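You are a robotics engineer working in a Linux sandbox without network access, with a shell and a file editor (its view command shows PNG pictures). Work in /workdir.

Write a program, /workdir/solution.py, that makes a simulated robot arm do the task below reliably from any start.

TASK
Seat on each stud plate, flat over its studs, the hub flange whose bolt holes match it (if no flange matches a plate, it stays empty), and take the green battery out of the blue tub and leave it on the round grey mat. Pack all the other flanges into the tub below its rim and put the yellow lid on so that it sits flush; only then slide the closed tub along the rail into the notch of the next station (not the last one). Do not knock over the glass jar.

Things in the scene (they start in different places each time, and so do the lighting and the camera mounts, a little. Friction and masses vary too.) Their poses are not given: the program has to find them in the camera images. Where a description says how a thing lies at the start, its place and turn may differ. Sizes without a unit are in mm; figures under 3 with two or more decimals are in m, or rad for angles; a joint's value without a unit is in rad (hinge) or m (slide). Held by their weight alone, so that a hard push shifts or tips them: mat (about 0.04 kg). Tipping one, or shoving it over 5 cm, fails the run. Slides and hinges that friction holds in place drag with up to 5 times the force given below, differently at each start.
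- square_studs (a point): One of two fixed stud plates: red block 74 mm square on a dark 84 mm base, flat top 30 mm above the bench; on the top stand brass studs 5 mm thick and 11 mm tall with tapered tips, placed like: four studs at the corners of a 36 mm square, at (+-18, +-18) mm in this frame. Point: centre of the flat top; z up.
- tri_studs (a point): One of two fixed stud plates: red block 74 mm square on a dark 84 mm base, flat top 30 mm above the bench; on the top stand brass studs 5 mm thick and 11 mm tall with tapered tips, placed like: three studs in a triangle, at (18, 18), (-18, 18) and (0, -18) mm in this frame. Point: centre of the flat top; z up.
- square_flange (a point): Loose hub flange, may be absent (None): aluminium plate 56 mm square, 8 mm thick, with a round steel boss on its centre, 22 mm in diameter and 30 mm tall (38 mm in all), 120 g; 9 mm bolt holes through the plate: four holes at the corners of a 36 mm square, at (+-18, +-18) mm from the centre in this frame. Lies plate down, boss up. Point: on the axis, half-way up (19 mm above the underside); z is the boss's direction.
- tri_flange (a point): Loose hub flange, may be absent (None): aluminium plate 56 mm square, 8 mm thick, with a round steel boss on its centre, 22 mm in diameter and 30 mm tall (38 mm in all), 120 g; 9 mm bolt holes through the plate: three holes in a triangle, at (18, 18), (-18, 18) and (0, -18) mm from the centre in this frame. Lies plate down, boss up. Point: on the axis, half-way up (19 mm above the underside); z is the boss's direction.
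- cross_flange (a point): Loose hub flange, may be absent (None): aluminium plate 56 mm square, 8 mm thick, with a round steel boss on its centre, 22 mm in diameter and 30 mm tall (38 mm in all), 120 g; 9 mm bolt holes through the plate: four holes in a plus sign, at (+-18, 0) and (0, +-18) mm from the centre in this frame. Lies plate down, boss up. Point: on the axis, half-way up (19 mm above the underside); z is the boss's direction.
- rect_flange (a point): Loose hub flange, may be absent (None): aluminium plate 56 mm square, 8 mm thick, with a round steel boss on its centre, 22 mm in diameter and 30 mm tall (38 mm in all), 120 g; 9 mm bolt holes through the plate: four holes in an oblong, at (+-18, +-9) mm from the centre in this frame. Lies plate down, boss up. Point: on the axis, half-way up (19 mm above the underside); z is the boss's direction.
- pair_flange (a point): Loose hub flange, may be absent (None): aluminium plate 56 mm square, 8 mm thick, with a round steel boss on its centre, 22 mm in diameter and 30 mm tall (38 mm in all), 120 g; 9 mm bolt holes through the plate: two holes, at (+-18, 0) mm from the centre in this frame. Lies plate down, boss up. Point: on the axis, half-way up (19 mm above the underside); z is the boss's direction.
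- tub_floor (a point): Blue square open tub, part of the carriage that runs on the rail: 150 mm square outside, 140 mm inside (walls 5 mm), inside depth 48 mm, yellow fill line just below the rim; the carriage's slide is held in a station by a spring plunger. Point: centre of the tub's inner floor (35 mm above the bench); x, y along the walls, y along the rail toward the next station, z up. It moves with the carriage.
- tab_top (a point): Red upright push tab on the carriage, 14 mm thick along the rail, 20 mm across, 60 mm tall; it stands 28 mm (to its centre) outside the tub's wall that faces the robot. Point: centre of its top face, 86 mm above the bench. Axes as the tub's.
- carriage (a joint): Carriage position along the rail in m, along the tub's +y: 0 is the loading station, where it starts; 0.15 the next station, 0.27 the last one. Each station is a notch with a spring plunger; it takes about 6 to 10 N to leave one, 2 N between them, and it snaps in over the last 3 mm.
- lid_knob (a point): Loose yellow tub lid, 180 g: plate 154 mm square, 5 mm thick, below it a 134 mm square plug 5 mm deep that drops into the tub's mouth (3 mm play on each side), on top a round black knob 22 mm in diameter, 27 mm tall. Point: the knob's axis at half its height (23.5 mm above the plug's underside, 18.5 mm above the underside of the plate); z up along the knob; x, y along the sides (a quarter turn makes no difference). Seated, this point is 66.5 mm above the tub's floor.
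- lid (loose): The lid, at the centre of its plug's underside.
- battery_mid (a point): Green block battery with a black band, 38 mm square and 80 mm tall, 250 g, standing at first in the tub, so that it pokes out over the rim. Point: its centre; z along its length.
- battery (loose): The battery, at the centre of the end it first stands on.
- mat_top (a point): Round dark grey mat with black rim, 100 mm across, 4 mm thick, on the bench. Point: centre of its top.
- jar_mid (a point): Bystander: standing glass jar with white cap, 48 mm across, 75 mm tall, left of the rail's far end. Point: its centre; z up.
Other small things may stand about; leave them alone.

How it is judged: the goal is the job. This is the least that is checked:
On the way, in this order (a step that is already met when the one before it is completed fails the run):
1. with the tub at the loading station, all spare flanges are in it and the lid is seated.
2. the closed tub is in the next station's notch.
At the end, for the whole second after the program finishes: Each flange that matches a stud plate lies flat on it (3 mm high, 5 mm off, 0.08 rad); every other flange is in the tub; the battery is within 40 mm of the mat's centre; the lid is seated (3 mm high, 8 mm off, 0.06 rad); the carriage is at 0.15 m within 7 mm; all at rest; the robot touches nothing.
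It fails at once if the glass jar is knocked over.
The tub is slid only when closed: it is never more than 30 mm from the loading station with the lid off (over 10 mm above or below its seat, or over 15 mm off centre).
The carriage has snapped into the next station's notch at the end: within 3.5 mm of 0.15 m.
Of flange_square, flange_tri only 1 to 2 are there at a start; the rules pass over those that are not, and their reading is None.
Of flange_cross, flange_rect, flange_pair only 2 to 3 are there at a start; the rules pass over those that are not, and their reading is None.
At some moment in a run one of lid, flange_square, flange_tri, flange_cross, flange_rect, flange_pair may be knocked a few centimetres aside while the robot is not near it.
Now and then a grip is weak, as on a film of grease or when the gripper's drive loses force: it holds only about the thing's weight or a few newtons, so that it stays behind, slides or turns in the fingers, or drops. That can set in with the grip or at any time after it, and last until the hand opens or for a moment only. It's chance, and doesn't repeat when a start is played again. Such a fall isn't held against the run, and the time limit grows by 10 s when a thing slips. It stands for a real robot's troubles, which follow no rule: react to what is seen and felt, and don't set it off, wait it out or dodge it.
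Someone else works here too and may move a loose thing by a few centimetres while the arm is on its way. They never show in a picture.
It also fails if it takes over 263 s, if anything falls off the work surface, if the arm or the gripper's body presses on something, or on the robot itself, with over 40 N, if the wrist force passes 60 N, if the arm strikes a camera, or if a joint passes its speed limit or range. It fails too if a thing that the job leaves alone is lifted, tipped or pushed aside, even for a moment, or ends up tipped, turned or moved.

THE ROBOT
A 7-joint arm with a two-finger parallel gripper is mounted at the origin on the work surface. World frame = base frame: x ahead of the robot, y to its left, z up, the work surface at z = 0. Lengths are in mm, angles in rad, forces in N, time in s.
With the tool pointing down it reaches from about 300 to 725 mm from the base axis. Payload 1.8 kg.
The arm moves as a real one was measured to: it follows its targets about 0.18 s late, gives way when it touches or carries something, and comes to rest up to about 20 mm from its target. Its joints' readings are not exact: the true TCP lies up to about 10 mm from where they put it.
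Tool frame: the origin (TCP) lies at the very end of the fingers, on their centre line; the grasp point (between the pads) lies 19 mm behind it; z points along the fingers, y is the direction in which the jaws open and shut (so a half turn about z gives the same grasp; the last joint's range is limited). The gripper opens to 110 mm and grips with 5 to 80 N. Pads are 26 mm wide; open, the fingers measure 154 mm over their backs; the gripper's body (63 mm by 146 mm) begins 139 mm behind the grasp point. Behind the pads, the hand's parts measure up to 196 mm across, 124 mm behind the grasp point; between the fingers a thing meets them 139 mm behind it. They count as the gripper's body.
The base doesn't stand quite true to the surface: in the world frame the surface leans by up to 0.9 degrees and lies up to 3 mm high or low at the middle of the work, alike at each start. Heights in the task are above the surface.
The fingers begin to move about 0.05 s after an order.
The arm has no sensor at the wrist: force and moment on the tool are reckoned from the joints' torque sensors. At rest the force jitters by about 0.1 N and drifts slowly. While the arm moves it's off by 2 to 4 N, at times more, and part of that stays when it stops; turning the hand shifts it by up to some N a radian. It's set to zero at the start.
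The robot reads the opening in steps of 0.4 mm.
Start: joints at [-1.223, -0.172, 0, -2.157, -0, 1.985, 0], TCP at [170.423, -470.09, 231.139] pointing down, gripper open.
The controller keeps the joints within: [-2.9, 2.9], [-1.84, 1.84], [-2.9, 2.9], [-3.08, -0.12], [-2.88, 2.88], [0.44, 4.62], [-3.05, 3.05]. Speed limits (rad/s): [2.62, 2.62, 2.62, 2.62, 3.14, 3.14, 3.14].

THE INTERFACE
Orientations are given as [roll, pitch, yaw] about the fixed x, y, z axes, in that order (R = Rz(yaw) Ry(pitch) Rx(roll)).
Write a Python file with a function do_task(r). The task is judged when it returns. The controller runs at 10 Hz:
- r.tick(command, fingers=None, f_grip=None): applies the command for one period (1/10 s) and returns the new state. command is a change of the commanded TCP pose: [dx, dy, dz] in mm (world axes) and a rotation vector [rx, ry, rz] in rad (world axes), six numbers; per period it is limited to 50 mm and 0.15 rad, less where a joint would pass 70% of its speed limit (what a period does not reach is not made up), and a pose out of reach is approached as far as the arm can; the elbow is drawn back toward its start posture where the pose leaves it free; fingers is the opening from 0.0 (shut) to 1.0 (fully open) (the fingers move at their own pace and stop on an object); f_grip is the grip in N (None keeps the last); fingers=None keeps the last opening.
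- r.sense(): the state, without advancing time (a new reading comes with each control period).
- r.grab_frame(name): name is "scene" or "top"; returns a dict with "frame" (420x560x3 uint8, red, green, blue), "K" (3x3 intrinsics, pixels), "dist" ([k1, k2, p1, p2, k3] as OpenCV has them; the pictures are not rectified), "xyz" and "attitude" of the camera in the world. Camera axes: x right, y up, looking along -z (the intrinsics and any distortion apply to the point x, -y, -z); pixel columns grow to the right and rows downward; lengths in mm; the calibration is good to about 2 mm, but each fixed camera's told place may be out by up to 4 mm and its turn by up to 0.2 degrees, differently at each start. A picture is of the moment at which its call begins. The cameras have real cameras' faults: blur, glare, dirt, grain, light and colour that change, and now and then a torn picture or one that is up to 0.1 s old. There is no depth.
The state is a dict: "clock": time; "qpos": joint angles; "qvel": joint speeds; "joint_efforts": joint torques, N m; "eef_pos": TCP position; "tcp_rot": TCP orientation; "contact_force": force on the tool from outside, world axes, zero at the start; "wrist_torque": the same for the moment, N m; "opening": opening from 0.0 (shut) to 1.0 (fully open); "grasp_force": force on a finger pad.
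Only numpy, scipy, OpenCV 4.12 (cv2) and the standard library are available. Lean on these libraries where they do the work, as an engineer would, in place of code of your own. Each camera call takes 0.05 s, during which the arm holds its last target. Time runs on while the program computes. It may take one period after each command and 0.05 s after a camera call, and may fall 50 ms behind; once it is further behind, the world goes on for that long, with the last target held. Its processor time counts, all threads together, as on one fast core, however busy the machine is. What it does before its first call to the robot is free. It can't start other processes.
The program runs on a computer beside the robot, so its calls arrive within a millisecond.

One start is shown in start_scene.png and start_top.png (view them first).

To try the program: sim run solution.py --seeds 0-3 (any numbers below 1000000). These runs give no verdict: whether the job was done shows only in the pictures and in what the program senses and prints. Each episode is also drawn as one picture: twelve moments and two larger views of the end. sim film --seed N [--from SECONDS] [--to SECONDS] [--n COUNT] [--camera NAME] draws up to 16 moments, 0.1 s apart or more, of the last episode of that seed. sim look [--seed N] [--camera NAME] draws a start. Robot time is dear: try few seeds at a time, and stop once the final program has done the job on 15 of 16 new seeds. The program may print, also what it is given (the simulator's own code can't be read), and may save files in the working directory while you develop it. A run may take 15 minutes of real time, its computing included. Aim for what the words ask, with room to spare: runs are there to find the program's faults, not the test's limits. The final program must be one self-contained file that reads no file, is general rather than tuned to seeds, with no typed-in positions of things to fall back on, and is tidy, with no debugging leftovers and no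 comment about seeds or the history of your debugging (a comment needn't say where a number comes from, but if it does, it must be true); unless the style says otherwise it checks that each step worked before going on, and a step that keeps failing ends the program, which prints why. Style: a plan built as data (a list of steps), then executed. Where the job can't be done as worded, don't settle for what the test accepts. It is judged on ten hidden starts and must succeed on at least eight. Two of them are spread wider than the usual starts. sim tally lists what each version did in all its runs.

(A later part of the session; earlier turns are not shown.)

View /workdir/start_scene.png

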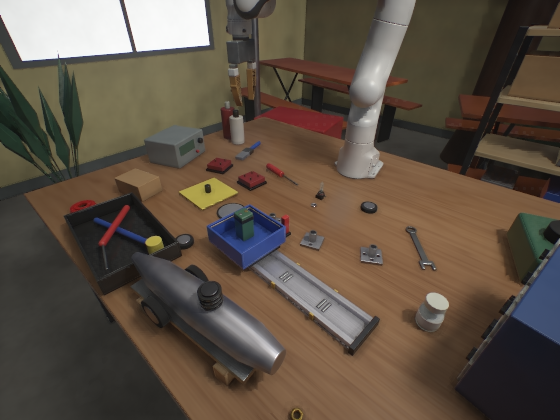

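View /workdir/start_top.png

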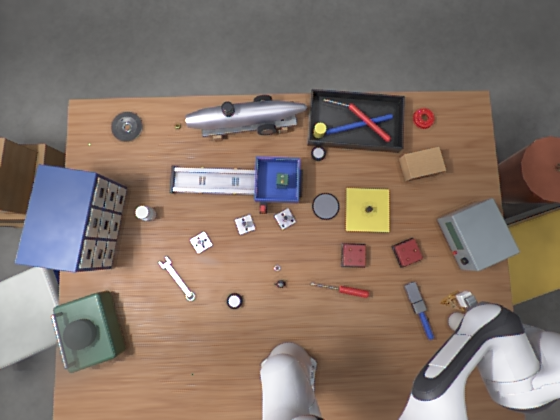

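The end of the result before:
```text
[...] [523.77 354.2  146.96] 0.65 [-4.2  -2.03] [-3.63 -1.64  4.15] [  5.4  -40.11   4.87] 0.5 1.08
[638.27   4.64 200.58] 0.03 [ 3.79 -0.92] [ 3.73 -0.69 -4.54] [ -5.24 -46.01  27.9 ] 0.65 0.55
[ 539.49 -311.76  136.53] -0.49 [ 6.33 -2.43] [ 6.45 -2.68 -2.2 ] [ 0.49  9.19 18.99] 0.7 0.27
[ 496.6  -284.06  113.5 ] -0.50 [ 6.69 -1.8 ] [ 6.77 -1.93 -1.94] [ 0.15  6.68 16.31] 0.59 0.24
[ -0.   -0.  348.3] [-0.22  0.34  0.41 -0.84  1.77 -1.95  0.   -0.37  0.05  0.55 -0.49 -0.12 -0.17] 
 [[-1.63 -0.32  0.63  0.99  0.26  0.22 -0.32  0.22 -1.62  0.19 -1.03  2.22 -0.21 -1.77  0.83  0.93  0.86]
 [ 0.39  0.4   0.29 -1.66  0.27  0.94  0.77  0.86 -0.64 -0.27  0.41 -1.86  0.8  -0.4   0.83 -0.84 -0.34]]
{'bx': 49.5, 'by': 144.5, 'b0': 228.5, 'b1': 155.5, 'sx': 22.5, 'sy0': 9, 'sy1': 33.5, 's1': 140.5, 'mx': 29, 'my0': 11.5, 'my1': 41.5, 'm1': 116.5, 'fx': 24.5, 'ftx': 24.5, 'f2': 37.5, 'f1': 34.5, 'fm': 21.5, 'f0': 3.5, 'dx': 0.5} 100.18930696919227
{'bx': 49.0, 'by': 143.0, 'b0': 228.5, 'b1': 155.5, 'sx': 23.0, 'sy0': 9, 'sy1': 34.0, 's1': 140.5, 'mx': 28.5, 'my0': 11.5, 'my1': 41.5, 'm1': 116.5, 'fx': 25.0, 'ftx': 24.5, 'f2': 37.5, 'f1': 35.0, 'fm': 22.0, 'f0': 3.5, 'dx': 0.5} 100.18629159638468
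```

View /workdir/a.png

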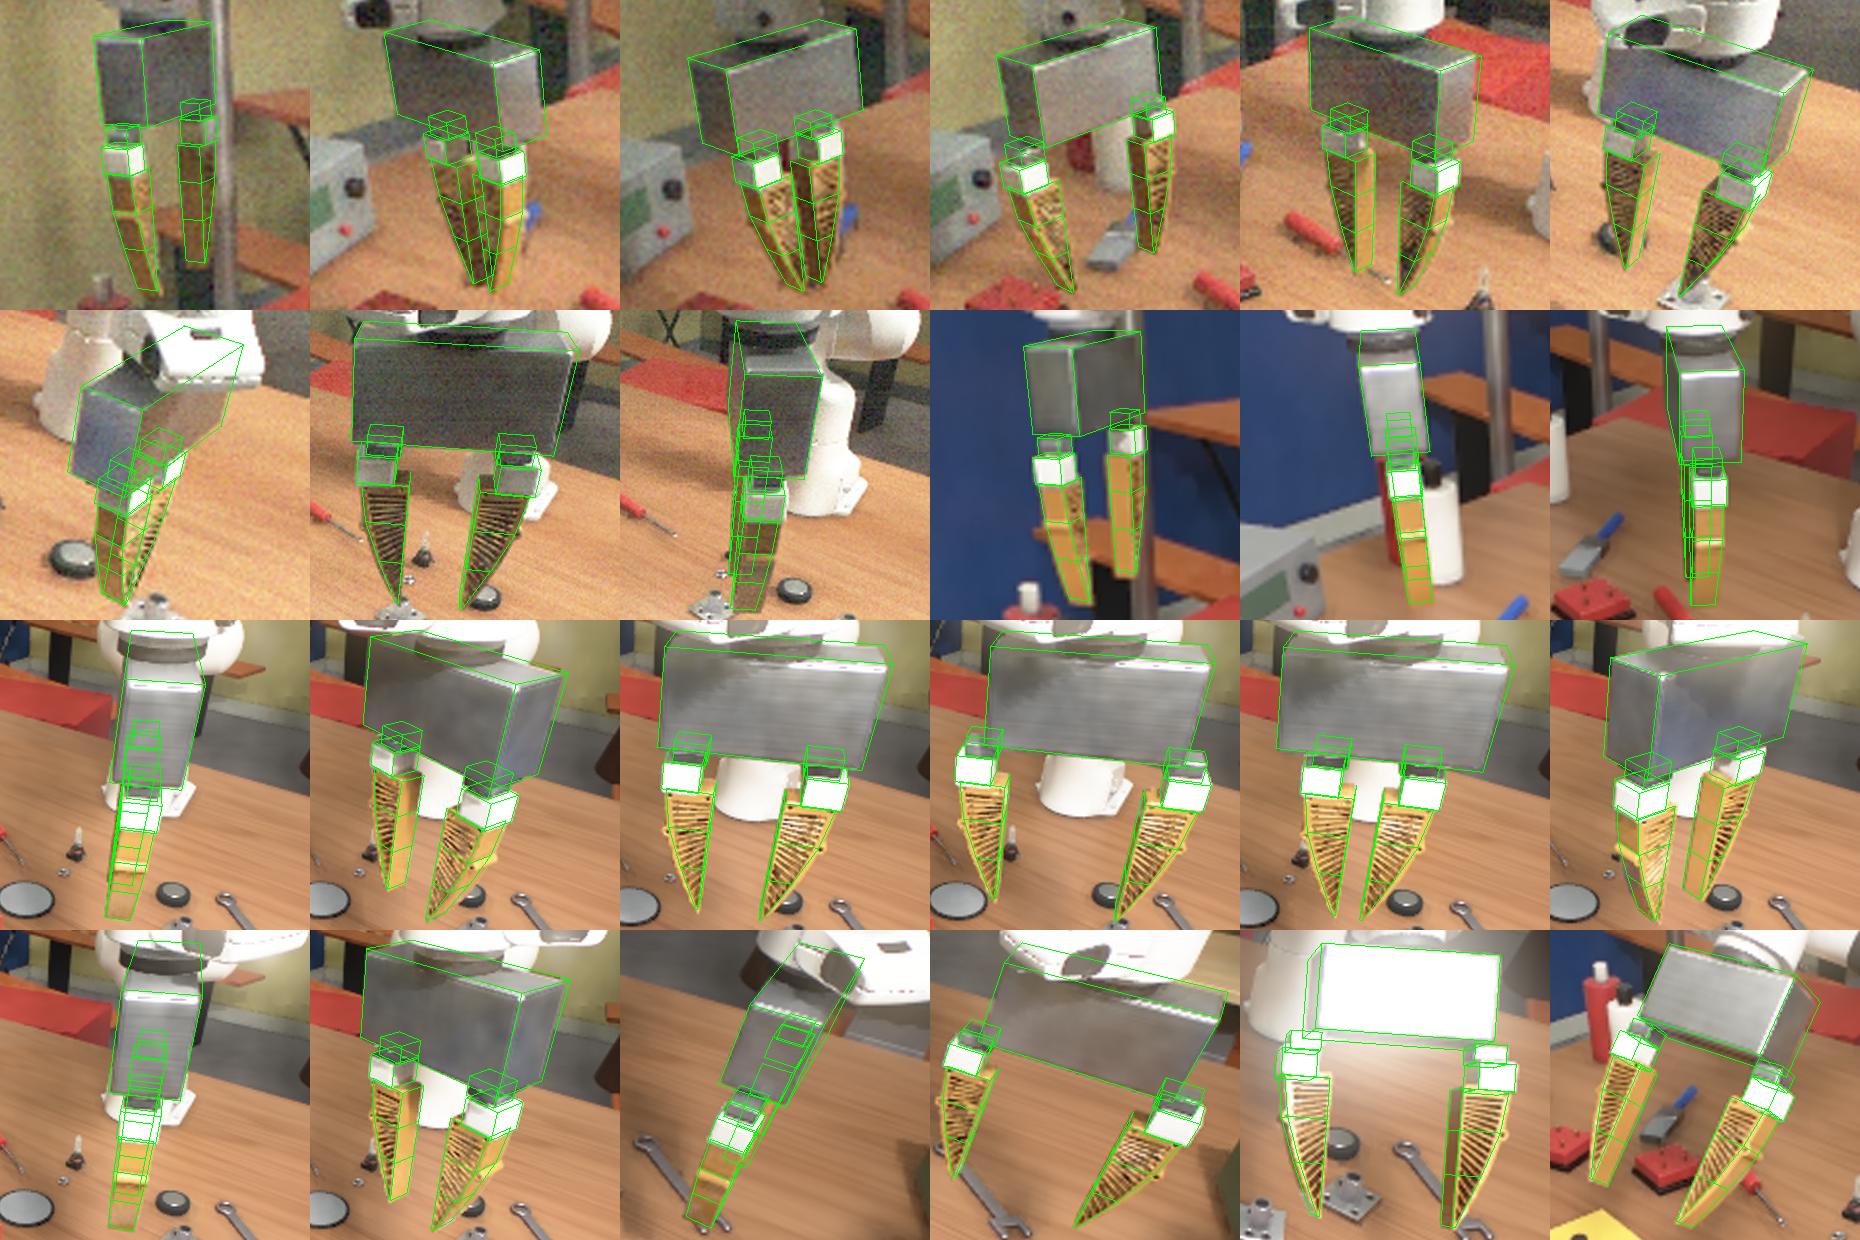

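```bash
cd /workdir; cat > t4.py <<'E'
from t3 import *
img=np.full((900,1800,3),255,np.uint8);LL=[];VV=[]
for f,n in(('e1',999),('e2',190)):
    log,_=pickle.load(open(f'd/{f}.pkl','rb'));L=[];Q=[]
    for cp,q,s in log[:n]:
        J,_=jac(s['qpos'],(s['eef_pos']+cp)/2);J[:3]/=1000
        e=np.r_[(cp-s['eef_pos'])/1000,(Rotation.from_quat(q)*Rotation.from_euler('xyz',s['tcp_rot']).inv()).as_rotvec()]
        L.append(np.linalg.pinv(J)@e+s['qpos']);Q.append(s['qpos'])
    L=np.array(L);Q=np.array(Q)
    lead=(.2*L[2:-1]+.6*L[1:-2]+.2*L[:-3])-Q[3:];v=Q[3:]-Q[2:-1];LL.append(lead);VV.append(v)
lead=np.vstack(LL);v=np.vstack(VV)
for j in range(7):
    ox,oy=225+450*(j%4),225+450*(j//4)
    cv2.line(img,(ox-210,oy),(ox+210,oy),0);cv2.line(img,(ox,oy-210),(ox,oy+210),0)
    for k in range(-3,4): cv2.line(img,(ox-5,oy+k*60),(ox+5,oy+k*60),0)
    for a,b in zip(v[:,j],lead[:,j]): cv2.circle(img,(int(ox+35*np.arcsinh(a/3e-4)),int(oy-np.clip(b*6000,-220,220))),2,(200,0,0),-1)
    print(j+1,[np.percentile(lead[(sg*v[:,j]>4e-4)&(np.abs(v).max(1)<.03),j],(20,50,80))*1e3 for sg in(1,-1)])
cv2.imwrite('a.png',img)
E
python3 t4.py
```

View /workdir/a.png

```text
1 [array([-12.46,  -4.73,  -0.67]), array([-2.94, -1.36,  0.4 ])]
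2 [array([ 8.45, 11.6 , 12.81]), array([-32.43, -29.57, -29.37])]
3 [array([-0.95,  1.9 , 10.73]), array([ 1.76,  4.61, 15.55])]
4 [array([16.63, 18.36, 30.04]), array([-19.2 ,  -9.98,  -7.81])]
5 [array([3.07, 4.56, 7.74]), array([-16.82, -13.92,  -9.63])]
6 [array([10.84, 15.11, 21.26]), array([-37.73, -35.78, -26.79])]
7 [array([-18.59,  -8.17,  15.14]), array([-45.74, -17.84, -12.81])]
```

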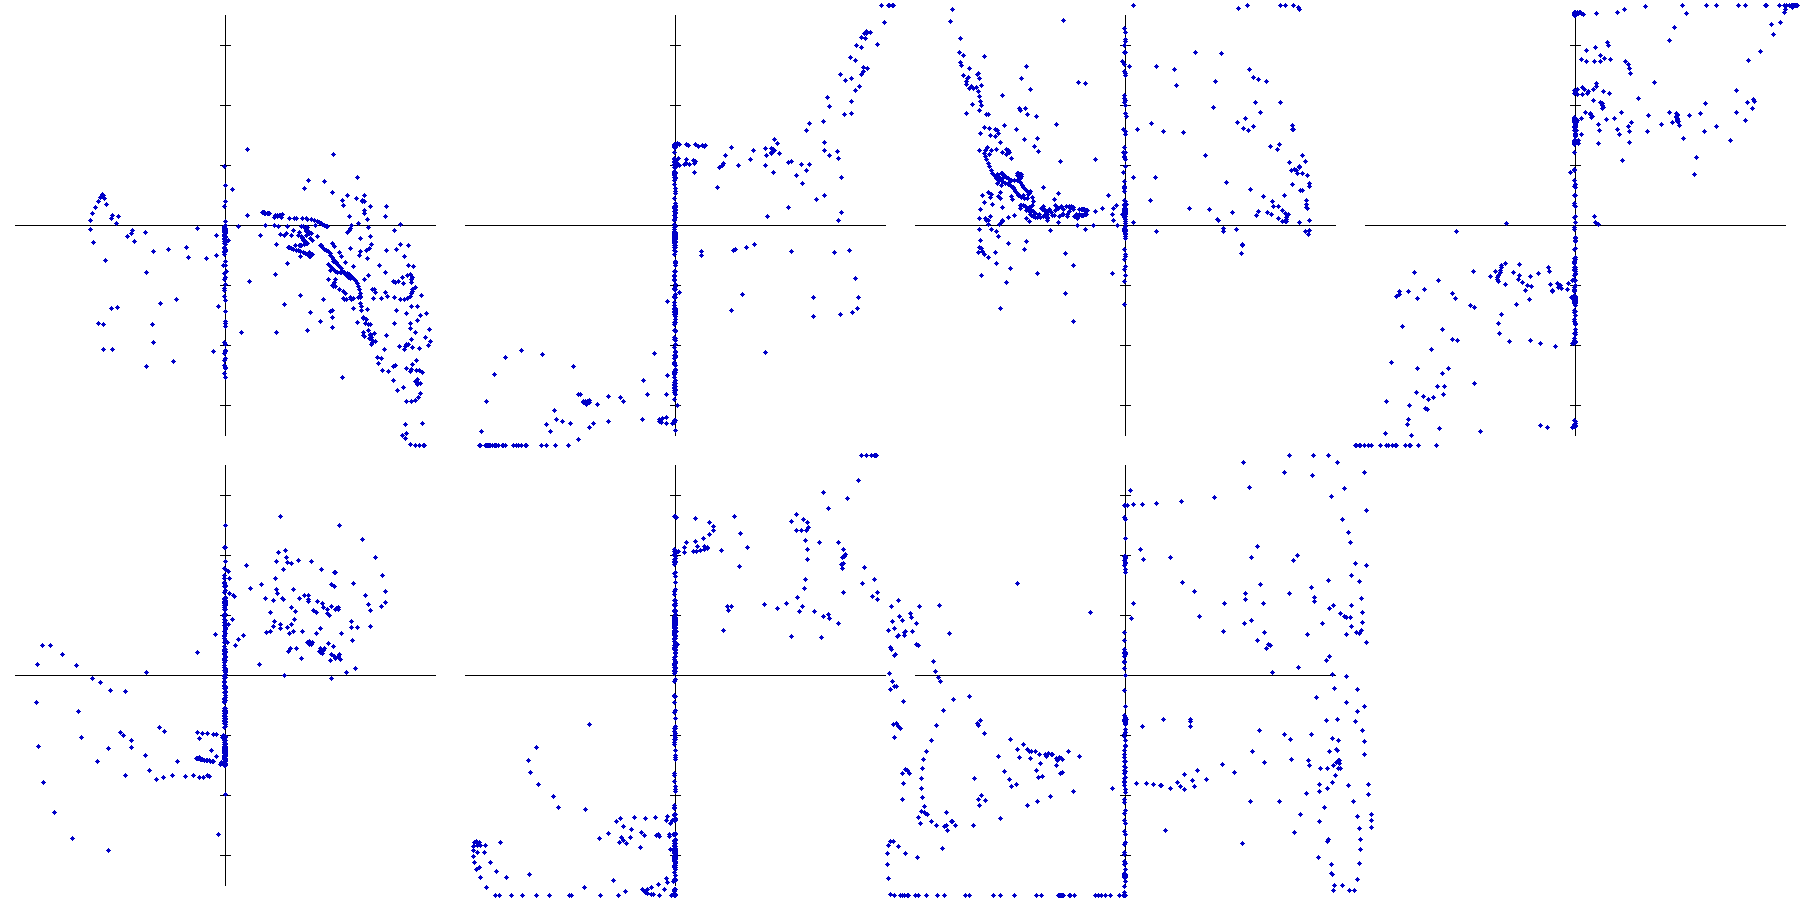

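```bash
cd /workdir; cat > t4.py <<'E'
from t3 import *
LL=[];VV=[];JJ=[]
for f,n in(('e1',999),('e2',190)):
    log,_=pickle.load(open(f'd/{f}.pkl','rb'));L=[];Q=[];Js=[]
    for cp,q,s in log[:n]:
        J,_=jac(s['qpos'],(s['eef_pos']+cp)/2);J[:3]/=1000
        e=np.r_[(cp-s['eef_pos'])/1000,(Rotation.from_quat(q)*Rotation.from_euler('xyz',s['tcp_rot']).inv()).as_rotvec()]
        L.append(np.linalg.pinv(J)@e+s['qpos']);Q.append(s['qpos']);Js.append(s)
    L=np.array(L);Q=np.array(Q)
    LL.append((.2*L[2:-1]+.6*L[1:-2]+.2*L[:-3])-Q[3:]);VV.append(Q[3:]-Q[2:-1]);JJ+=Js[3:]
lead=np.vstack(LL);v=np.vstack(VV)
for back in(0,120,241):
 for kx in (400,750):
  T=[]
  for s,l in zip(JJ,lead):
    J,_=jac(s['qpos'],s['eef_pos']+UP*back);J[:3]/=1000
    T.append((np.diag([40,30,50,25,35,25,10])+J.T@np.diag([kx]*3+[15]*3)@J)@l)
  T=np.array(T);print(back,kx)
  for j in range(7): print(j+1,[np.percentile(T[(sg*v[:,j]>3e-4)&(np.abs(v).max(1)<.012),j],(15,50,85)) for sg in(1,-1)])
E
python3 t4.py
```

```text
0 400
1 [array([-0.45, -0.01,  0.38]), array([0.76, 0.84, 0.9 ])]
2 [array([-1.22, -1.04, -0.84]), array([-2.56, -2.13, -1.9 ])]
3 [array([0.6 , 0.86, 1.12]), array([-0.03,  0.27,  1.21])]
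4 [array([1.42, 2.79, 3.  ]), array([-0.69, -0.  ,  0.54])]
5 [array([0.53, 0.58, 0.73]), array([-1.07, -0.98, -0.54])]
6 [array([1.56, 1.73, 2.06]), array([-1.36, -1.05, -1.03])]
7 [array([-0.4 , -0.36,  0.51]), array([-1.27, -0.42, -0.33])]
0 750
1 [array([-0.74, -0.3 ,  0.85]), array([1.29, 1.45, 1.59])]
2 [array([-2.35, -2.13, -1.92]), array([-3.61, -3.14, -2.85])]
3 [array([1.05, 1.42, 1.79]), array([-0.34, -0.09,  1.17])]
4 [array([2.25, 4.72, 5.09]), array([-1.07,  0.12,  1.25])]
5 [array([0.78, 0.83, 1.08]), array([-1.22, -1.03, -0.59])]
6 [array([2.17, 2.73, 3.41]), array([-1.88, -0.97, -0.95])]
7 [array([-0.4 , -0.36,  0.51]), array([-1.27, -0.42, -0.33])]
120 400
1 [array([-0.17,  0.09,  0.26]), array([0.44, 0.52, 0.58])]
2 [array([-0.84, -0.54, -0.51]), array([-2.5 , -2.28, -2.24])]
3 [array([0.33, 0.53, 0.82]), array([0.16, 0.45, 1.21])]
4 [array([1.67, 2.18, 2.26]), array([-0.43, -0.16,  0.07])]
5 [array([0.32, 0.38, 0.6 ]), array([-0.95, -0.91, -0.48])]
6 [array([1.11, 1.18, 1.38]), array([-0.99, -0.86, -0.84])]
7 [array([-0.4 , -0.36,  0.51]), array([-1.27, -0.42, -0.32])]
120 750
1 [array([-0.3 ,  0.08,  0.38]), array([0.73, 0.86, 0.93])]
2 [array([-1.68, -1.19, -1.08]), array([-3.57, -3.48, -3.41])]
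3 [array([0.54, 0.8 , 1.19]), array([0.08, 0.27, 1.42])]
4 [array([2.72, 3.56, 3.71]), array([-0.58, -0.14,  0.52])]
5 [array([0.41, 0.47, 0.65]), array([-1.  , -0.9 , -0.46])]
6 [array([1.32, 1.71, 2.14]), array([-1.18, -0.61, -0.6 ])]
7 [array([-0.41, -0.36,  0.51]), array([-1.27, -0.42, -0.32])]
241 400
1 [array([-0.22,  0.26,  0.47]), array([0.05, 0.23, 0.27])]
2 [array([-0.52, -0.24, -0.15]), array([-2.74, -2.53, -2.5 ])]
3 [array([0.08, 0.27, 0.47]), array([0.34, 0.64, 1.04])]
4 [array([1.68, 1.7 , 1.88]), array([-0.21, -0.18, -0.08])]
5 [array([0.22, 0.27, 0.51]), array([-0.92, -0.88, -0.48])]
6 [array([0.83, 0.92, 0.94]), array([-0.83, -0.81, -0.67])]
7 [array([-0.41, -0.36,  0.51]), array([-1.27, -0.42, -0.32])]
241 750
1 [array([-0.15,  0.2 ,  0.63]), array([0.09, 0.27, 0.35])]
2 [array([-1.05, -0.52, -0.4 ]), array([-4.04, -3.92, -3.85])]
3 [array([0.08, 0.31, 0.54]), array([0.44, 0.66, 1.16])]
4 [array([2.61, 2.67, 2.97]), array([-0.26, -0.14,  0.12])]
5 [array([0.22, 0.27, 0.52]), array([-0.91, -0.88, -0.47])]
6 [array([0.97, 1.01, 1.23]), array([-0.59, -0.57, -0.55])]
7 [array([-0.41, -0.35,  0.51]), array([-1.26, -0.42, -0.32])]
```

```bash
cd /workdir; cat > t5.py <<'E'
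from t3 import *
KQ=np.diag([40,30,50,25,35,25,10.]);KX=np.diag([4e-4]*3+[15]*3)
def fk(q):
    R=np.eye(3);o=np.zeros(3)
    for (a,d,al),t in zip(DH,q): o=o+R[:,0]*a;R=R@turn((al*QUARTER,0,0))@about_z(t);o=o+R[:,2]*d
    return o+R[:,2]*348.3,R
def stiff(q,p,R):
    J=jac(q,p-R[:,2]*241)[0];return KQ+J.T@KX@J
Q0=np.array([-1.223,-.172,0,-2.157,0,1.985,0])
class Sur:
    def __init__(s,rng):
        s.q=Q0.copy();s.c=[Q0.copy()]*4;s.f=np.array([.25,1.15,.7,.95,.57,.87,.43])*rng.uniform(.85,1.15,7);s.w=2.7
    def tick(s,d):
        c=s.c[-1].copy();p,R=fk(c);p=p+d[:3];R=turn(d[3:])@R;c[2]*=.95
        for i in range(2):
            a,b=fk(c);J=jac(c,a)[0];c+=np.linalg.pinv(J)@np.r_[p-a,rotvec_of(R@b.T)]
        s.c=s.c[1:]+[c];t=.2*s.c[2]+.6*s.c[1]+.2*s.c[0];p,R=fk(s.q);K=stiff(s.q,p,R);g=-jac(s.q,p)[0][2]*s.w/1000
        tau=K@(t-s.q)+g;x=np.zeros(7)
        for it in range(40):
            for j in range(7):
                u=tau[j]-K[j]@x+K[j,j]*x[j];x[j]=np.sign(u)*max(abs(u)-s.f[j],0)/K[j,j]
        s.q=s.q+x;return fk(s.q)
def run(gain,amp,eps,seed):
    rng=np.random.default_rng(seed);S=Sur(rng);p,R=fk(S.q);refs=[(p,R)]*4;kick=np.zeros(6);F=np.array([.2,1.15,.5,.95,.55,.87,.43]);cor=[np.zeros(6)]*3
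    def step(tp,tR):
        nonlocal p,R,refs,kick,cor
        df=lambda a,b:np.r_[a[0]-b[0],rotvec_of(a[1]@b[1].T)]
        e=sum(w*df(r,(p,R)) for w,r in zip((.2,.6,.2),refs[:3]));d=df((tp,tR),refs[-1]);refs=refs[1:]+[(tp,tR)]
        e2=e-(.2*cor[0]+.8*cor[1]+cor[2]);c=gain*e2;cor=cor[1:]+[c]
        J=jac(S.q,p)[0];k=J@np.linalg.solve(stiff(S.q,p,R),amp*F*np.clip(np.linalg.pinv(J)@(e2+3*d)/eps,-1,1))
        p,R=S.tick(d+c+k-kick);kick=k;return e
    N=[];E=[];A=[]
    for i in range(5):
        b=rng.uniform(-.8,.8);r=rng.uniform(430,700);tp=np.array([r*np.cos(b),r*np.sin(b),90]);tR=about_z(b+rng.uniform(-1,1))@np.diag([1,-1,-1.]);S.w=rng.choice([2.7,4])
        p0,R0=refs[-1];w=rotvec_of(tR@R0.T)
        for u in (1-np.cos(np.linspace(0,np.pi,20)[1:]))/2: step(p0+(tp-p0)*u+UP*200*u*(1-u),turn(w*u)@R0)
        ok=0
        for n in range(40):
            e=step(tp,tR);ok=ok+1 if np.hypot(*e[:2])<.8 and np.abs(e[3:]).max()<.01 and n>1 else 0
            if ok==2:break
        N.append(n);ee=np.array([step(tp-UP*1.5*k,tR) for k in range(1,16)]);E.append(np.hypot(*ee[5:,:2].T).max());A.append(np.abs(ee[:,3:]).max())
    return N,E,A
for cfg in[(.5,0,1),(.9,0,1),(.5,.6,.002),(.5,.8,.002),(.5,.8,.005),(.5,.8,.001),(.8,.8,.003),(.3,.8,.003),(.5,.95,.004),(.8,.6,.003)]:
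    r=np.hstack([run(*cfg,s) for s in range(4)]);print(cfg,r.mean(1)*[1,1,1e3],r.max(1)*[1,1,1e3])
E
OMP_NUM_THREADS=1 python3 t5.py
```

```text
(0.5, 0, 1) [19.95  3.09  7.95] [39.    6.78 19.6 ]
(0.9, 0, 1) [14.4   2.93  8.06] [39.    6.43 21.25]
(0.5, 0.6, 0.002) [11.15  2.2   5.46] [34.    4.05 12.44]
(0.5, 0.8, 0.002) [10.1   1.69  4.27] [34.    4.4   7.88]
(0.5, 0.8, 0.005) [17.85  2.84  7.29] [39.    5.   11.98]
(0.5, 0.8, 0.001) [12.85  1.59  4.7 ] [39.    3.2  10.69]
(0.8, 0.8, 0.003) [14.85  3.14  7.58] [36.    4.71 11.39]
(0.3, 0.8, 0.003) [13.2   1.98  5.22] [32.    4.02 10.24]
(0.5, 0.95, 0.004) [16.85  2.75  7.4 ] [38.    5.46 12.8 ]
(0.8, 0.6, 0.003) [13.9   2.44  6.08] [26.    3.88 10.23]
```

```bash
cd /workdir; python3 - <<'E'
from ed import Ed
e=Ed('t5.py')
e.rep("def run(gain,amp,eps,seed)","def run(gain,amp,eps,rate,f3,seed)")
e.rep("F=np.array([.2,1.15,.5,.95,.55,.87,.43]);cor=[np.zeros(6)]*3","F=amp*np.array([.2,1.15,f3,.95,.55,.87,.43]);cor=[np.zeros(6)]*3;tau=np.zeros(7);tw=[np.zeros(7)]*3;cm=[np.zeros(6)]*4")
e.rep("nonlocal p,R,refs,kick,cor","nonlocal p,R,refs,kick,cor,tau,tw,cm")
e.between("        J=jac(S.q,p)[0];k=","    N=[]","""        J=jac(S.q,p)[0];Ji=np.linalg.pinv(J);K=stiff(S.q,p,R)
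        want=Ji@(e2+2*d);tp_=tau+.2*tw[0]+.8*tw[1]+tw[2]
        dt=rate*np.clip(np.abs(want)/eps-.3,0,1)*(F*np.sign(want)-tp_);k=J@np.linalg.solve(K,dt);tw=tw[1:]+[K@Ji@k]
        old=(p,R);q=S.q;cm=cm[1:]+[d+c+k];p,R=S.tick(cm[-1])
        tau=np.clip(tau+K@Ji@(.2*cm[0]+.6*cm[1]+.2*cm[2]-df((p,R),old)),-F,F);tau=np.where(np.abs(S.q-q)>1.5e-4,F*np.sign(S.q-q),tau)
        return e
""")
e.between("for cfg in[",":\n    r=","for cfg in[(.6,.9,.001,.7,.5),(.6,.9,.001,.7,0),(.6,.8,.001,.7,.3),(.6,.9,.001,.4,.3),(.9,.9,.001,.7,.3),(.6,.9,.002,.7,.3),(.6,1,.001,.5,.3),(.4,.9,.001,1,.3),(.8,.8,.001,1,.3)]")
E
OMP_NUM_THREADS=1 python3 t5.py
```

```text
(0.6, 0.9, 0.001, 0.7, 0.5) [6.6  1.08 4.13] [11.    2.99 11.33]
(0.6, 0.9, 0.001, 0.7, 0) [6.55 1.1  4.06] [12.    2.69  8.45]
(0.6, 0.8, 0.001, 0.7, 0.3) [6.45 1.31 4.3 ] [11.    3.94 13.63]
(0.6, 0.9, 0.001, 0.4, 0.3) [6.5  1.27 4.39] [10.    3.27 12.01]
(0.9, 0.9, 0.001, 0.7, 0.3) [5.9  1.11 4.07] [10.    2.98 11.02]
(0.6, 0.9, 0.002, 0.7, 0.3) [7.   1.09 3.89] [15.    3.22 12.14]
(0.6, 1, 0.001, 0.5, 0.3) [6.85 1.02 3.73] [10.    2.44  8.35]
(0.4, 0.9, 0.001, 1, 0.3) [6.85 1.08 4.09] [15.    3.04 10.45]
(0.8, 0.8, 0.001, 1, 0.3) [7.6  1.17 4.21] [17.    2.89 11.34]
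```

```bash
cd /workdir; python3 - <<'E'
from ed import Ed
e=Ed('src/a_vision.py')
e.rep("""        self.normals = np.array([np.cross(c[1] - c[0], c[2] - c[1]) for c in corners])
""","""        a, b, c = (self.points[self.bounds[:-1] + i] for i in range(3))
        normals = np.cross(b - a, c - b)
        self.normals = normals / np.linalg.norm(normals, axis=1, keepdims=True)
""")
e.rep("FLANGES = {kind",'''def finger_faces(opening, side):
    sections = [level(oblong(25, thick, 0, side * (opening + thick) / 2), -back)
                for back, thick in FINGER_PROFILE[::-1]]
    return [face for low, high in zip(sections, sections[1:])
            for face in walls(low, high, ("finger", side), 0)]


def hand_shape(opening):
    """The fingers, their mounts and the lower part of the gripper's body, in the tool frame."""
    faces = prism(oblong(50, 145), -200, -155.5, "body", 3)
    for side in (-1, 1):
        faces += prism(oblong(23, 25, 0, side * (opening / 2 + 21.5)), -155.5, -140.5,
                       "slide", 2, 1)
        faces += prism(oblong(28.5, 30, 0, side * (opening / 2 + 26.5)), -140.5, -116.5,
                       ("mount", side), 1)
        faces += finger_faces(opening, side)
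    return Shape(faces)


FLANGES = {kind''')
e.rep("STATION = 150.0\n","""STATION = 150.0
MAX_OPENING = 110.0
# A finger's thickness against the distance from its tip.
FINGER_PROFILE = [(0, 3), (44, 22), (82, 35), (116.5, 37.5)]
""")
e.rep('''TAB = Shape(prism(oblong(20, 14), TAB_TOP - 60, TAB_TOP, "tab", 0))''','''TUB_WALL = Shape(prism(oblong(5, 150, 72.5), TUB_FLOOR - 10, TUB_RIM, "wall", 0))
TUB_BASE = Shape(prism(oblong(150, 150), TUB_FLOOR - 15, TUB_FLOOR - 1, "base", 0))
TAB = Shape(prism(oblong(44, 20, 9), TAB_TOP - 66, TAB_TOP - 60, "bracket", 0, 1)
            + prism(oblong(20, 14), TAB_TOP - 60, TAB_TOP, "tab", 1))
WRIST = Shape(prism(oblong(70, 170), -260, -190, "wrist", 0))''')
e.between("    def along_ray","\n\n# backdrop",'''    def along_ray(self, point, z):
        """The point at height z that is seen in the same pixel as the given one."""
        ray = point - self.pos
        return self.pos + ray * (z - self.pos[2]) / ray[2]

    def across_ray(self, point):
        """The two directions in which this camera can see the point move."""
        ray = point - self.pos
        sideways = np.cross(ray, UP)
        axes = np.array([sideways, np.cross(sideways, ray)])
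        return axes / np.linalg.norm(axes, axis=1, keepdims=True)
''')
e.rep('''    def moved(self, step):''','''    def may_hide(self, other, camera):
        """False if one face of this thing has both the camera and the other in front of it."""
        points = self.local(np.vstack([other.point(other.shape.points), camera.pos]))
        normals = self.shape.normals
        depth = (self.shape.points @ normals.T).max(0)
        return not ((points @ normals.T).min(0) > depth - 2).any()

    def moved(self, step):''')
e.rep('''    def point(self, local):''','''    @property
    def tilt(self):
        return float(np.arccos(np.clip(self.rot[2, 2], -1, 1)))

    def point(self, local):''')
e.rep("""            used &= ~self.silhouette(cover, 1)""","""            if cover.may_hide(thing, self.camera):
                used &= ~self.silhouette(cover, 1)""")
e.rep("np.sqrt(self.w * self.h), 3, 8)","np.sqrt(self.w * self.h), 3, 8)")
e.rep("patch.visible > 0.45]","patch.visible > 0.3]")
e.rep("SHIFT, PLANAR, RAISED, FREE = (0, 1), (0, 1, 5), (0, 1, 2, 5), (0, 1, 2, 3, 4, 5)","""# The ways in which a fit may move a thing, as rows of (shift, turn).
FREE = np.eye(6)
SHIFT, PLANAR = FREE[[0, 1]], FREE[[0, 1, 5]]""")
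e.rep("np.diag([1, 1, 1, 1 / radius, 1 / radius, 1 / radius])[list(free)]","np.asarray(free) / np.repeat([1, radius], 3)")
e.rep("def pattern_scores(",'''def contrast(thing, views, covers=()):
    """How well the thing's outline parts one hue from the hues around it, from 0 to 1."""
    values = []
    for patch in patches_of(thing, views, covers, margin=4):
        inside = patch.shares(thing)[:, :len(thing.shape.paints)].sum(1)
        hue = (patch.colours + 8) / (patch.colours + 8).sum(1, keepdims=True)
        terms = np.c_[hue, np.ptp(hue, axis=1)]
        error = inside - terms @ np.linalg.lstsq(terms, inside, rcond=None)[0]
        values.append((np.sqrt(max(0, 1 - error.var() / (inside.var() + 1e-9))), patch.visible))
    return sum(v * w ** 2 for v, w in values) / (sum(w ** 2 for _, w in values) + 1e-9)


def paleness(flange, view):
    """The darker parts of a flange's plate against its surroundings, in the weakest channel."""
    patch = Patch(view, flange)
    shares, pale = patch.shares(flange), patch.colours.min(1)
    plate = shares[:, flange.shape.paints.index("plate")] > 0.7
    around = shares[:, :len(flange.shape.paints)].sum(1) < 0.1
    if not plate.any() or not around.any():
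        return 0.0
    return np.percentile(pale[plate], 30) / (np.median(pale[around]) + 1)


def pattern_scores(''')
e=Ed('src/b_world.py')
e.rep("def locate(shape",'''def in_reach(point):
    return 240 < np.hypot(point[0], point[1]) < 800


def locate(shape''')
e.rep("""    return [Thing(shape, at_height(pos, base), rot, match=strength)
            for strength, pos, rot in area.search(score, outline, period, count, least=0.15)]""","""    return [Thing(shape, at_height(pos, base), rot, match=strength)
            for strength, pos, rot in area.search(score, outline, period, count, least=0.2)
            if in_reach(pos)]""")
e.rep("    DEBUG('bundle', x[:18] * spread, residuals(x)[18:] * .2)\n","")
e.rep("def adjust_cameras",'''def locate_jar(views):
    """The jar, by its white cap, which both cameras must see at the same place."""
    area = Map()
    top, scene = (area.colour(view, JAR_TOP, "white") for view in views)
    places = area.search(np.minimum(top, scene) + 0.3 * scene, disc(44), period=0, least=0)
    return Thing(JAR, places[0][1])


def best_of(things, name, count=1):
    if len(things) < count:
        raise StepFailed(f"cannot find the {name}")
    return sorted(things, key=lambda thing: -thing.match)[:count]


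def adjust_cameras''')
e.s+='''

class World:
    """Where everything was when last seen. Flanges go by the name of their hole pattern."""

    def __init__(self, views):
        self.views = views
        self.loose, self.seen = {}, {}
        self.jar = self.tab_place = None
        tub, = best_of(locate(TUB, views[:1], "blue", TUB_RIM - 8, oblong(152, 152), 2), "tub")
        self.tub = replace(tub, rot=about_z(wrap(tub.yaw, QUARTER)))
        battery, = best_of(locate(BATTERY, views, "green", TUB_FLOOR + 77, oblong(38, 38),
                                  area=Map(tub.pos, (100, 100)), base=TUB_FLOOR), "battery")
        battery = self.loose["battery"] = fit(battery, views[:1])
        self.tub = fit(self.tub, views[:1], covers=[battery])
        covers = self.covers()
        lid, = best_of(locate(LID, views, "yellow", 10, oblong(154, 154), 2), "lid")
        plates = [fit(p, views[:1]) for p in locate(PLATE, views, "red", 28, oblong(76, 76), 4)]
        plates = best_of(plates, "two stud plates", 2)
        greys = locate(BLANK_FLANGE, views, "grey", 8, oblong(56, 56), 3)
        self.base = adjust_cameras(
            views, [(self.tub, 70, [battery]), (battery, 60, covers[:5]), (lid, 10, covers)]
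            + [(p, 25, covers) for p in plates] + [(g, 10, covers) for g in greys])

        battery = self.loose["battery"] = fit(battery, views, covers=self.covers("battery"))
        self.tub = self.loading_station = fit(self.tub, views, covers=[battery])
        self.tab_place = self.find_tab()
        self.jar = fit(locate_jar(views), views, SHIFT)
        self.mat = fit(locate_mat(views), views, SHIFT, self.covers())
        self.loose["lid"] = fit(lid, views, covers=self.covers())
        self.plates = self.name_plates([fit(p, views, covers=self.covers()) for p in plates])
        self.loose.update(self.find_flanges(list(PATTERNS), sure=False))
        self.seen = dict(self.loose)

    @property
    def flanges(self):
        return [name for name in self.loose if name in PATTERNS]

    @property
    def spares(self):
        return [name for name in self.flanges if name not in self.plates]

    @property
    def tab(self):
        return Thing(TAB, self.tub.point(self.tab_place), self.tub.rot)

    @property
    def travel(self):
        """How far the tub has come along the rail."""
        return self.loading_station.local(self.tub.pos)[1]

    def over_tub(self, point, half_width=70):
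        return np.abs(self.tub.local(point)[:2]).max() < half_width

    def covers(self, *but):
        """The things that may stand between a camera and another thing."""
        things = [Thing(TUB_WALL, self.tub.pos, self.tub.rot @ about_z(k * QUARTER))
                  for k in range(4)] + [replace(self.tub, shape=TUB_BASE)]
        things += [self.tab] if self.tab_place is not None else []
        things += [self.jar] if self.jar else []
        return things + [thing for name, thing in self.loose.items() if name not in but]

    def support(self, point):
        """Height of the surface on which a thing at this place would rest."""
        if self.over_tub(point):
            return TUB_FLOOR
        if any(apart(point, plate.pos) < 40 for plate in self.plates.values()):
            return PLATE_TOP
        return MAT_TOP if apart(point, self.mat.pos) < 50 else 0.0

    def find_tab(self):
        """The tab's place in the tub's frame, searched for along the wall that faces the robot."""
        line = np.array([(-103, y, 0) for y in range(-75, 76)], float)
        tops = self.tub.point(line) + UP * (TAB_TOP - 3)
        redness = 0
        for view in self.views:
            pixels = view.camera.project(tops[None]).astype(np.float32)
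            redness += colour_score(cv2.remap(view.image, pixels, None, cv2.INTER_LINEAR), "red")
        place = line[np.convolve(redness[0], np.hanning(21), "same").argmax()]
        tab = fit(Thing(TAB, self.tub.point(place), self.tub.rot), self.views,
                  [np.r_[self.tub.rot[:, 1], 0, 0, 0]], self.covers(), margin=2)
        return self.tub.local(tab.pos)

    def name_plates(self, plates):
        """Tell the square stud plate from the triangular one, and how that one is turned."""
        scores = [pattern_scores(replace(p, shape=STUD_FIELD), STUDS, self.views, self.covers())
                  for p in plates]
        return {kind: replace(plate, shape=PLATE)
                for kind, plate in assign_patterns(scores, list(STUDS)).items()}

    def flange_quality(self, flange, covers):
        """(quality, pattern scores) of a place where a flange may lie."""
        scores = pattern_scores(replace(flange, shape=BLANK_FLANGE), FLANGES, self.views, covers)
        quality = contrast(flange, self.views, covers) + 0.2 * min(scores[0][0], 0.8)
        DEBUG('  cand', flange.pos, quality, scores[0][0], paleness(flange, self.views[0]))
        return quality * (paleness(flange, self.views[0]) > 0.8), scores

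    def find_flanges(self, kinds, sure):
        """Search the bench for flanges; sure says that all these kinds are known to be there."""
        area, covers = Map(), self.covers(*kinds)
        taken = [self.jar] + [self.loose[name] for name in self.flanges if name not in kinds]
        found = []
        for view in self.views:
            for guess in locate(BLANK_FLANGE, [view], "grey", 8, oblong(56, 56), 14, area):
                raised = view.camera.along_ray(at_height(guess.pos, 8), TUB_FLOOR + 8)
                z = self.support(raised)
                guess.pos = view.camera.along_ray(raised, z + 8) - 8 * UP
                if (any(apart(guess.pos, thing.pos) < 30 for thing in taken)
                        or contrast(guess, self.views, covers) < 0.55):
                    continue
                flange = (self.rest(guess, covers) if sure
                          else fit(guess, self.views, covers=covers, rounds=5))
                quality, scores = self.flange_quality(flange, covers)
                if quality > 0.8:
                    found.append(scores)
                    taken.append(flange)
        return {kind: fit(flange, self.views, covers=covers)
                for kind, flange in assign_patterns(found, kinds).items()}

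    def rest(self, guess, covers):
        """Fit a thing flat on its support, unless it is plainly seen to lie otherwise."""
        flat = fit(guess, self.views, covers=covers)
        if len(patches_of(flat, self.views, covers)) < 2:
            return flat
        free = fit(flat, self.views, FREE, covers)
        lean = np.linalg.norm(rotvec_of(free.rot @ flat.rot.T)[:2])
        radius = np.abs(guess.shape.points[:, :2]).max()
        lifted = abs(free.pos[2] - flat.pos[2]) + lean * radius
        DEBUG('  rest', flat.pos, free.pos - flat.pos, lean, flat.match, free.match)
        return free if lifted > 3.5 and 1 - free.match < 0.85 * (1 - flat.match) else flat

    def follow(self, name, guess):
        """Fit a loose thing near a guess; one that has not moved keeps its height and lean."""
        covers, last = self.covers(name), self.seen[name]
        if apart(guess.pos, last.pos) < 5 and self.loose[name] is last:
            thing = fit(last, self.views, covers=covers)
            if apart(thing.pos, last.pos) < 1.5:
                return thing
        return self.rest(guess, covers)

    def find_lid(self):
        guesses = [lid for z in (0, LID_SEAT)
                   for lid in locate(LID, self.views, "yellow", z + 10, oblong(154, 154), base=z)]
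        return self.follow("lid", best_of(guesses, "lid")[0])

    def find_battery(self):
        """The battery where it is expected, or else anywhere, standing or lying."""
        covers = self.covers("battery")
        battery = self.follow("battery", self.loose["battery"])
        if greenness(battery, self.views[0]) > 0.5 and contrast(battery, self.views, covers) > 0.6:
            return battery
        options = []
        for z in (0.0, TUB_FLOOR):
            options += locate(BATTERY, self.views, "green", z + 77, oblong(38, 38), base=z)
            for flat in locate(BATTERY, self.views, "green", z + 35, oblong(80, 38), period=np.pi):
                for side in (-1, 1):
                    rot = flat.rot @ turn((0, side * QUARTER, 0))
                    foot = at_height(flat.pos, z + 19) - 40 * rot[:, 2]
                    options.append(Thing(BATTERY, foot, rot))
        options = [fit(option, self.views, covers=covers) for option in options]
        options = [option for option in options if greenness(option, self.views[0]) > 0.4]
        return self.rest(best_of(options, "battery")[0], covers)

    def find_tub(self):
        """The tub, which can only have moved along the rail."""
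        rail = [np.r_[self.tub.rot[:, 1], 0, 0, 0]]
        return fit(self.tub, self.views, rail, list(self.loose.values()), rounds=14, margin=5)

    def update(self, views):
        """Find every thing again in new pictures."""
        self.views = views
        self.loose["lid"] = self.find_lid()
        self.jar = fit(locate_jar(views), views, SHIFT)
        self.mat = fit(locate_mat(views, Map(self.mat.pos, (150, 150))), views, SHIFT,
                       self.covers())
        self.loose["battery"] = self.find_battery()
        lid, lost = self.loose["lid"], []
        for name in self.flanges:
            expected = self.loose[name]
            if self.over_tub(expected.pos) and self.over_tub(lid.pos, 130):
                continue
            flange = self.follow(name, expected)
            unmoved = apart(flange.pos, expected.pos) < 5
            if self.flange_quality(flange, self.covers(name))[0] > (0.72 if unmoved else 0.9):
                self.loose[name] = flange
            else:
                lost.append(name)
        found = self.find_flanges(lost, sure=True) if lost else {}
        self.loose.update(found)
        self.tub = self.find_tub()
        self.seen = dict(self.loose)
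        for name in lost:
            if name not in found:
                raise StepFailed(f"cannot find the {name} flange")


def greenness(battery, view):
    patch = Patch(view, battery, margin=0)
    return float(colour_score(patch.colours[None], "green").mean()) if len(patch.used) else 0.0


def assign_patterns(scores, kinds):
    """Give each thing a different pattern, so that the evidence is greatest in all."""
    if not scores:
        return {}
    best = [[next(s for s in row if s[1].kind == kind) for kind in kinds] for row in scores]
    rows, columns = linear_sum_assignment([[s[0] for s in row] for row in best], maximize=True)
    return {kinds[j]: best[i][j][1] for i, j in zip(rows, columns)}
'''
open(e.f,'w').write(e.s)
E
cat > t6.py <<'E'
import t2
from t2 import *
def D(*a):
    if a[0]=='  cand' and a[2]>.68 and (a[2]<.95 or a[4]<1): print(*[np.round(x,2) if not isinstance(x,str) else x for x in a])
t2.DEBUG=D
T=[]
for s in range(22):
    V=load(s);t0=time.time();W=World(V);t1=time.time();L=dict(W.loose);t2.DEBUG=lambda *a:0;W.update(V);t2.DEBUG=D
    print(s,W.flanges,W.tab_place,'%.2f %.2f'%(t1-t0,time.time()-t1),np.array([apart(L[k].pos,W.loose[k].pos) for k in L]).max().round(2),W.travel.round(2),np.array([greenness(L['battery'],V[0]),contrast(L['battery'],V,W.covers('battery'))]))
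    if s in(8,9,11,12,16,20): T+=[tile(v,t) for t in(W.tab,W.tub,replace(W.plates['tri'],shape=Shape(prism(oblong(84,84),0,8,'b',0)+[(level(disc(5,x,y),41),'s',1) for x,y in PATTERNS['tri']])),W.plates['square']) for v in V]
sheet(T,8)
E
OMP_NUM_THREADS=1 python3 t6.py
```

View /workdir/a.png

```text
  cand [294.09 150.9    0.  ] 0.82 0.16 0.62
  cand [287.63 149.81   0.  ] 0.82 0.12 0.72
Traceback (most recent call last):
  File "/workdir/t6.py", line 8, in <module>
    V=load(s);t0=time.time();W=World(V);t1=time.time();L=dict(W.loose);t2.DEBUG=lambda *a:0;W.update(V);t2.DEBUG=D
                                                                                            ~~~~~~~~^^^
  File "<string>", line 250, in update
  File "<string>", line 236, in find_battery
  File "<string>", line 38, in best_of
t1.StepFailed: cannot find the battery
```

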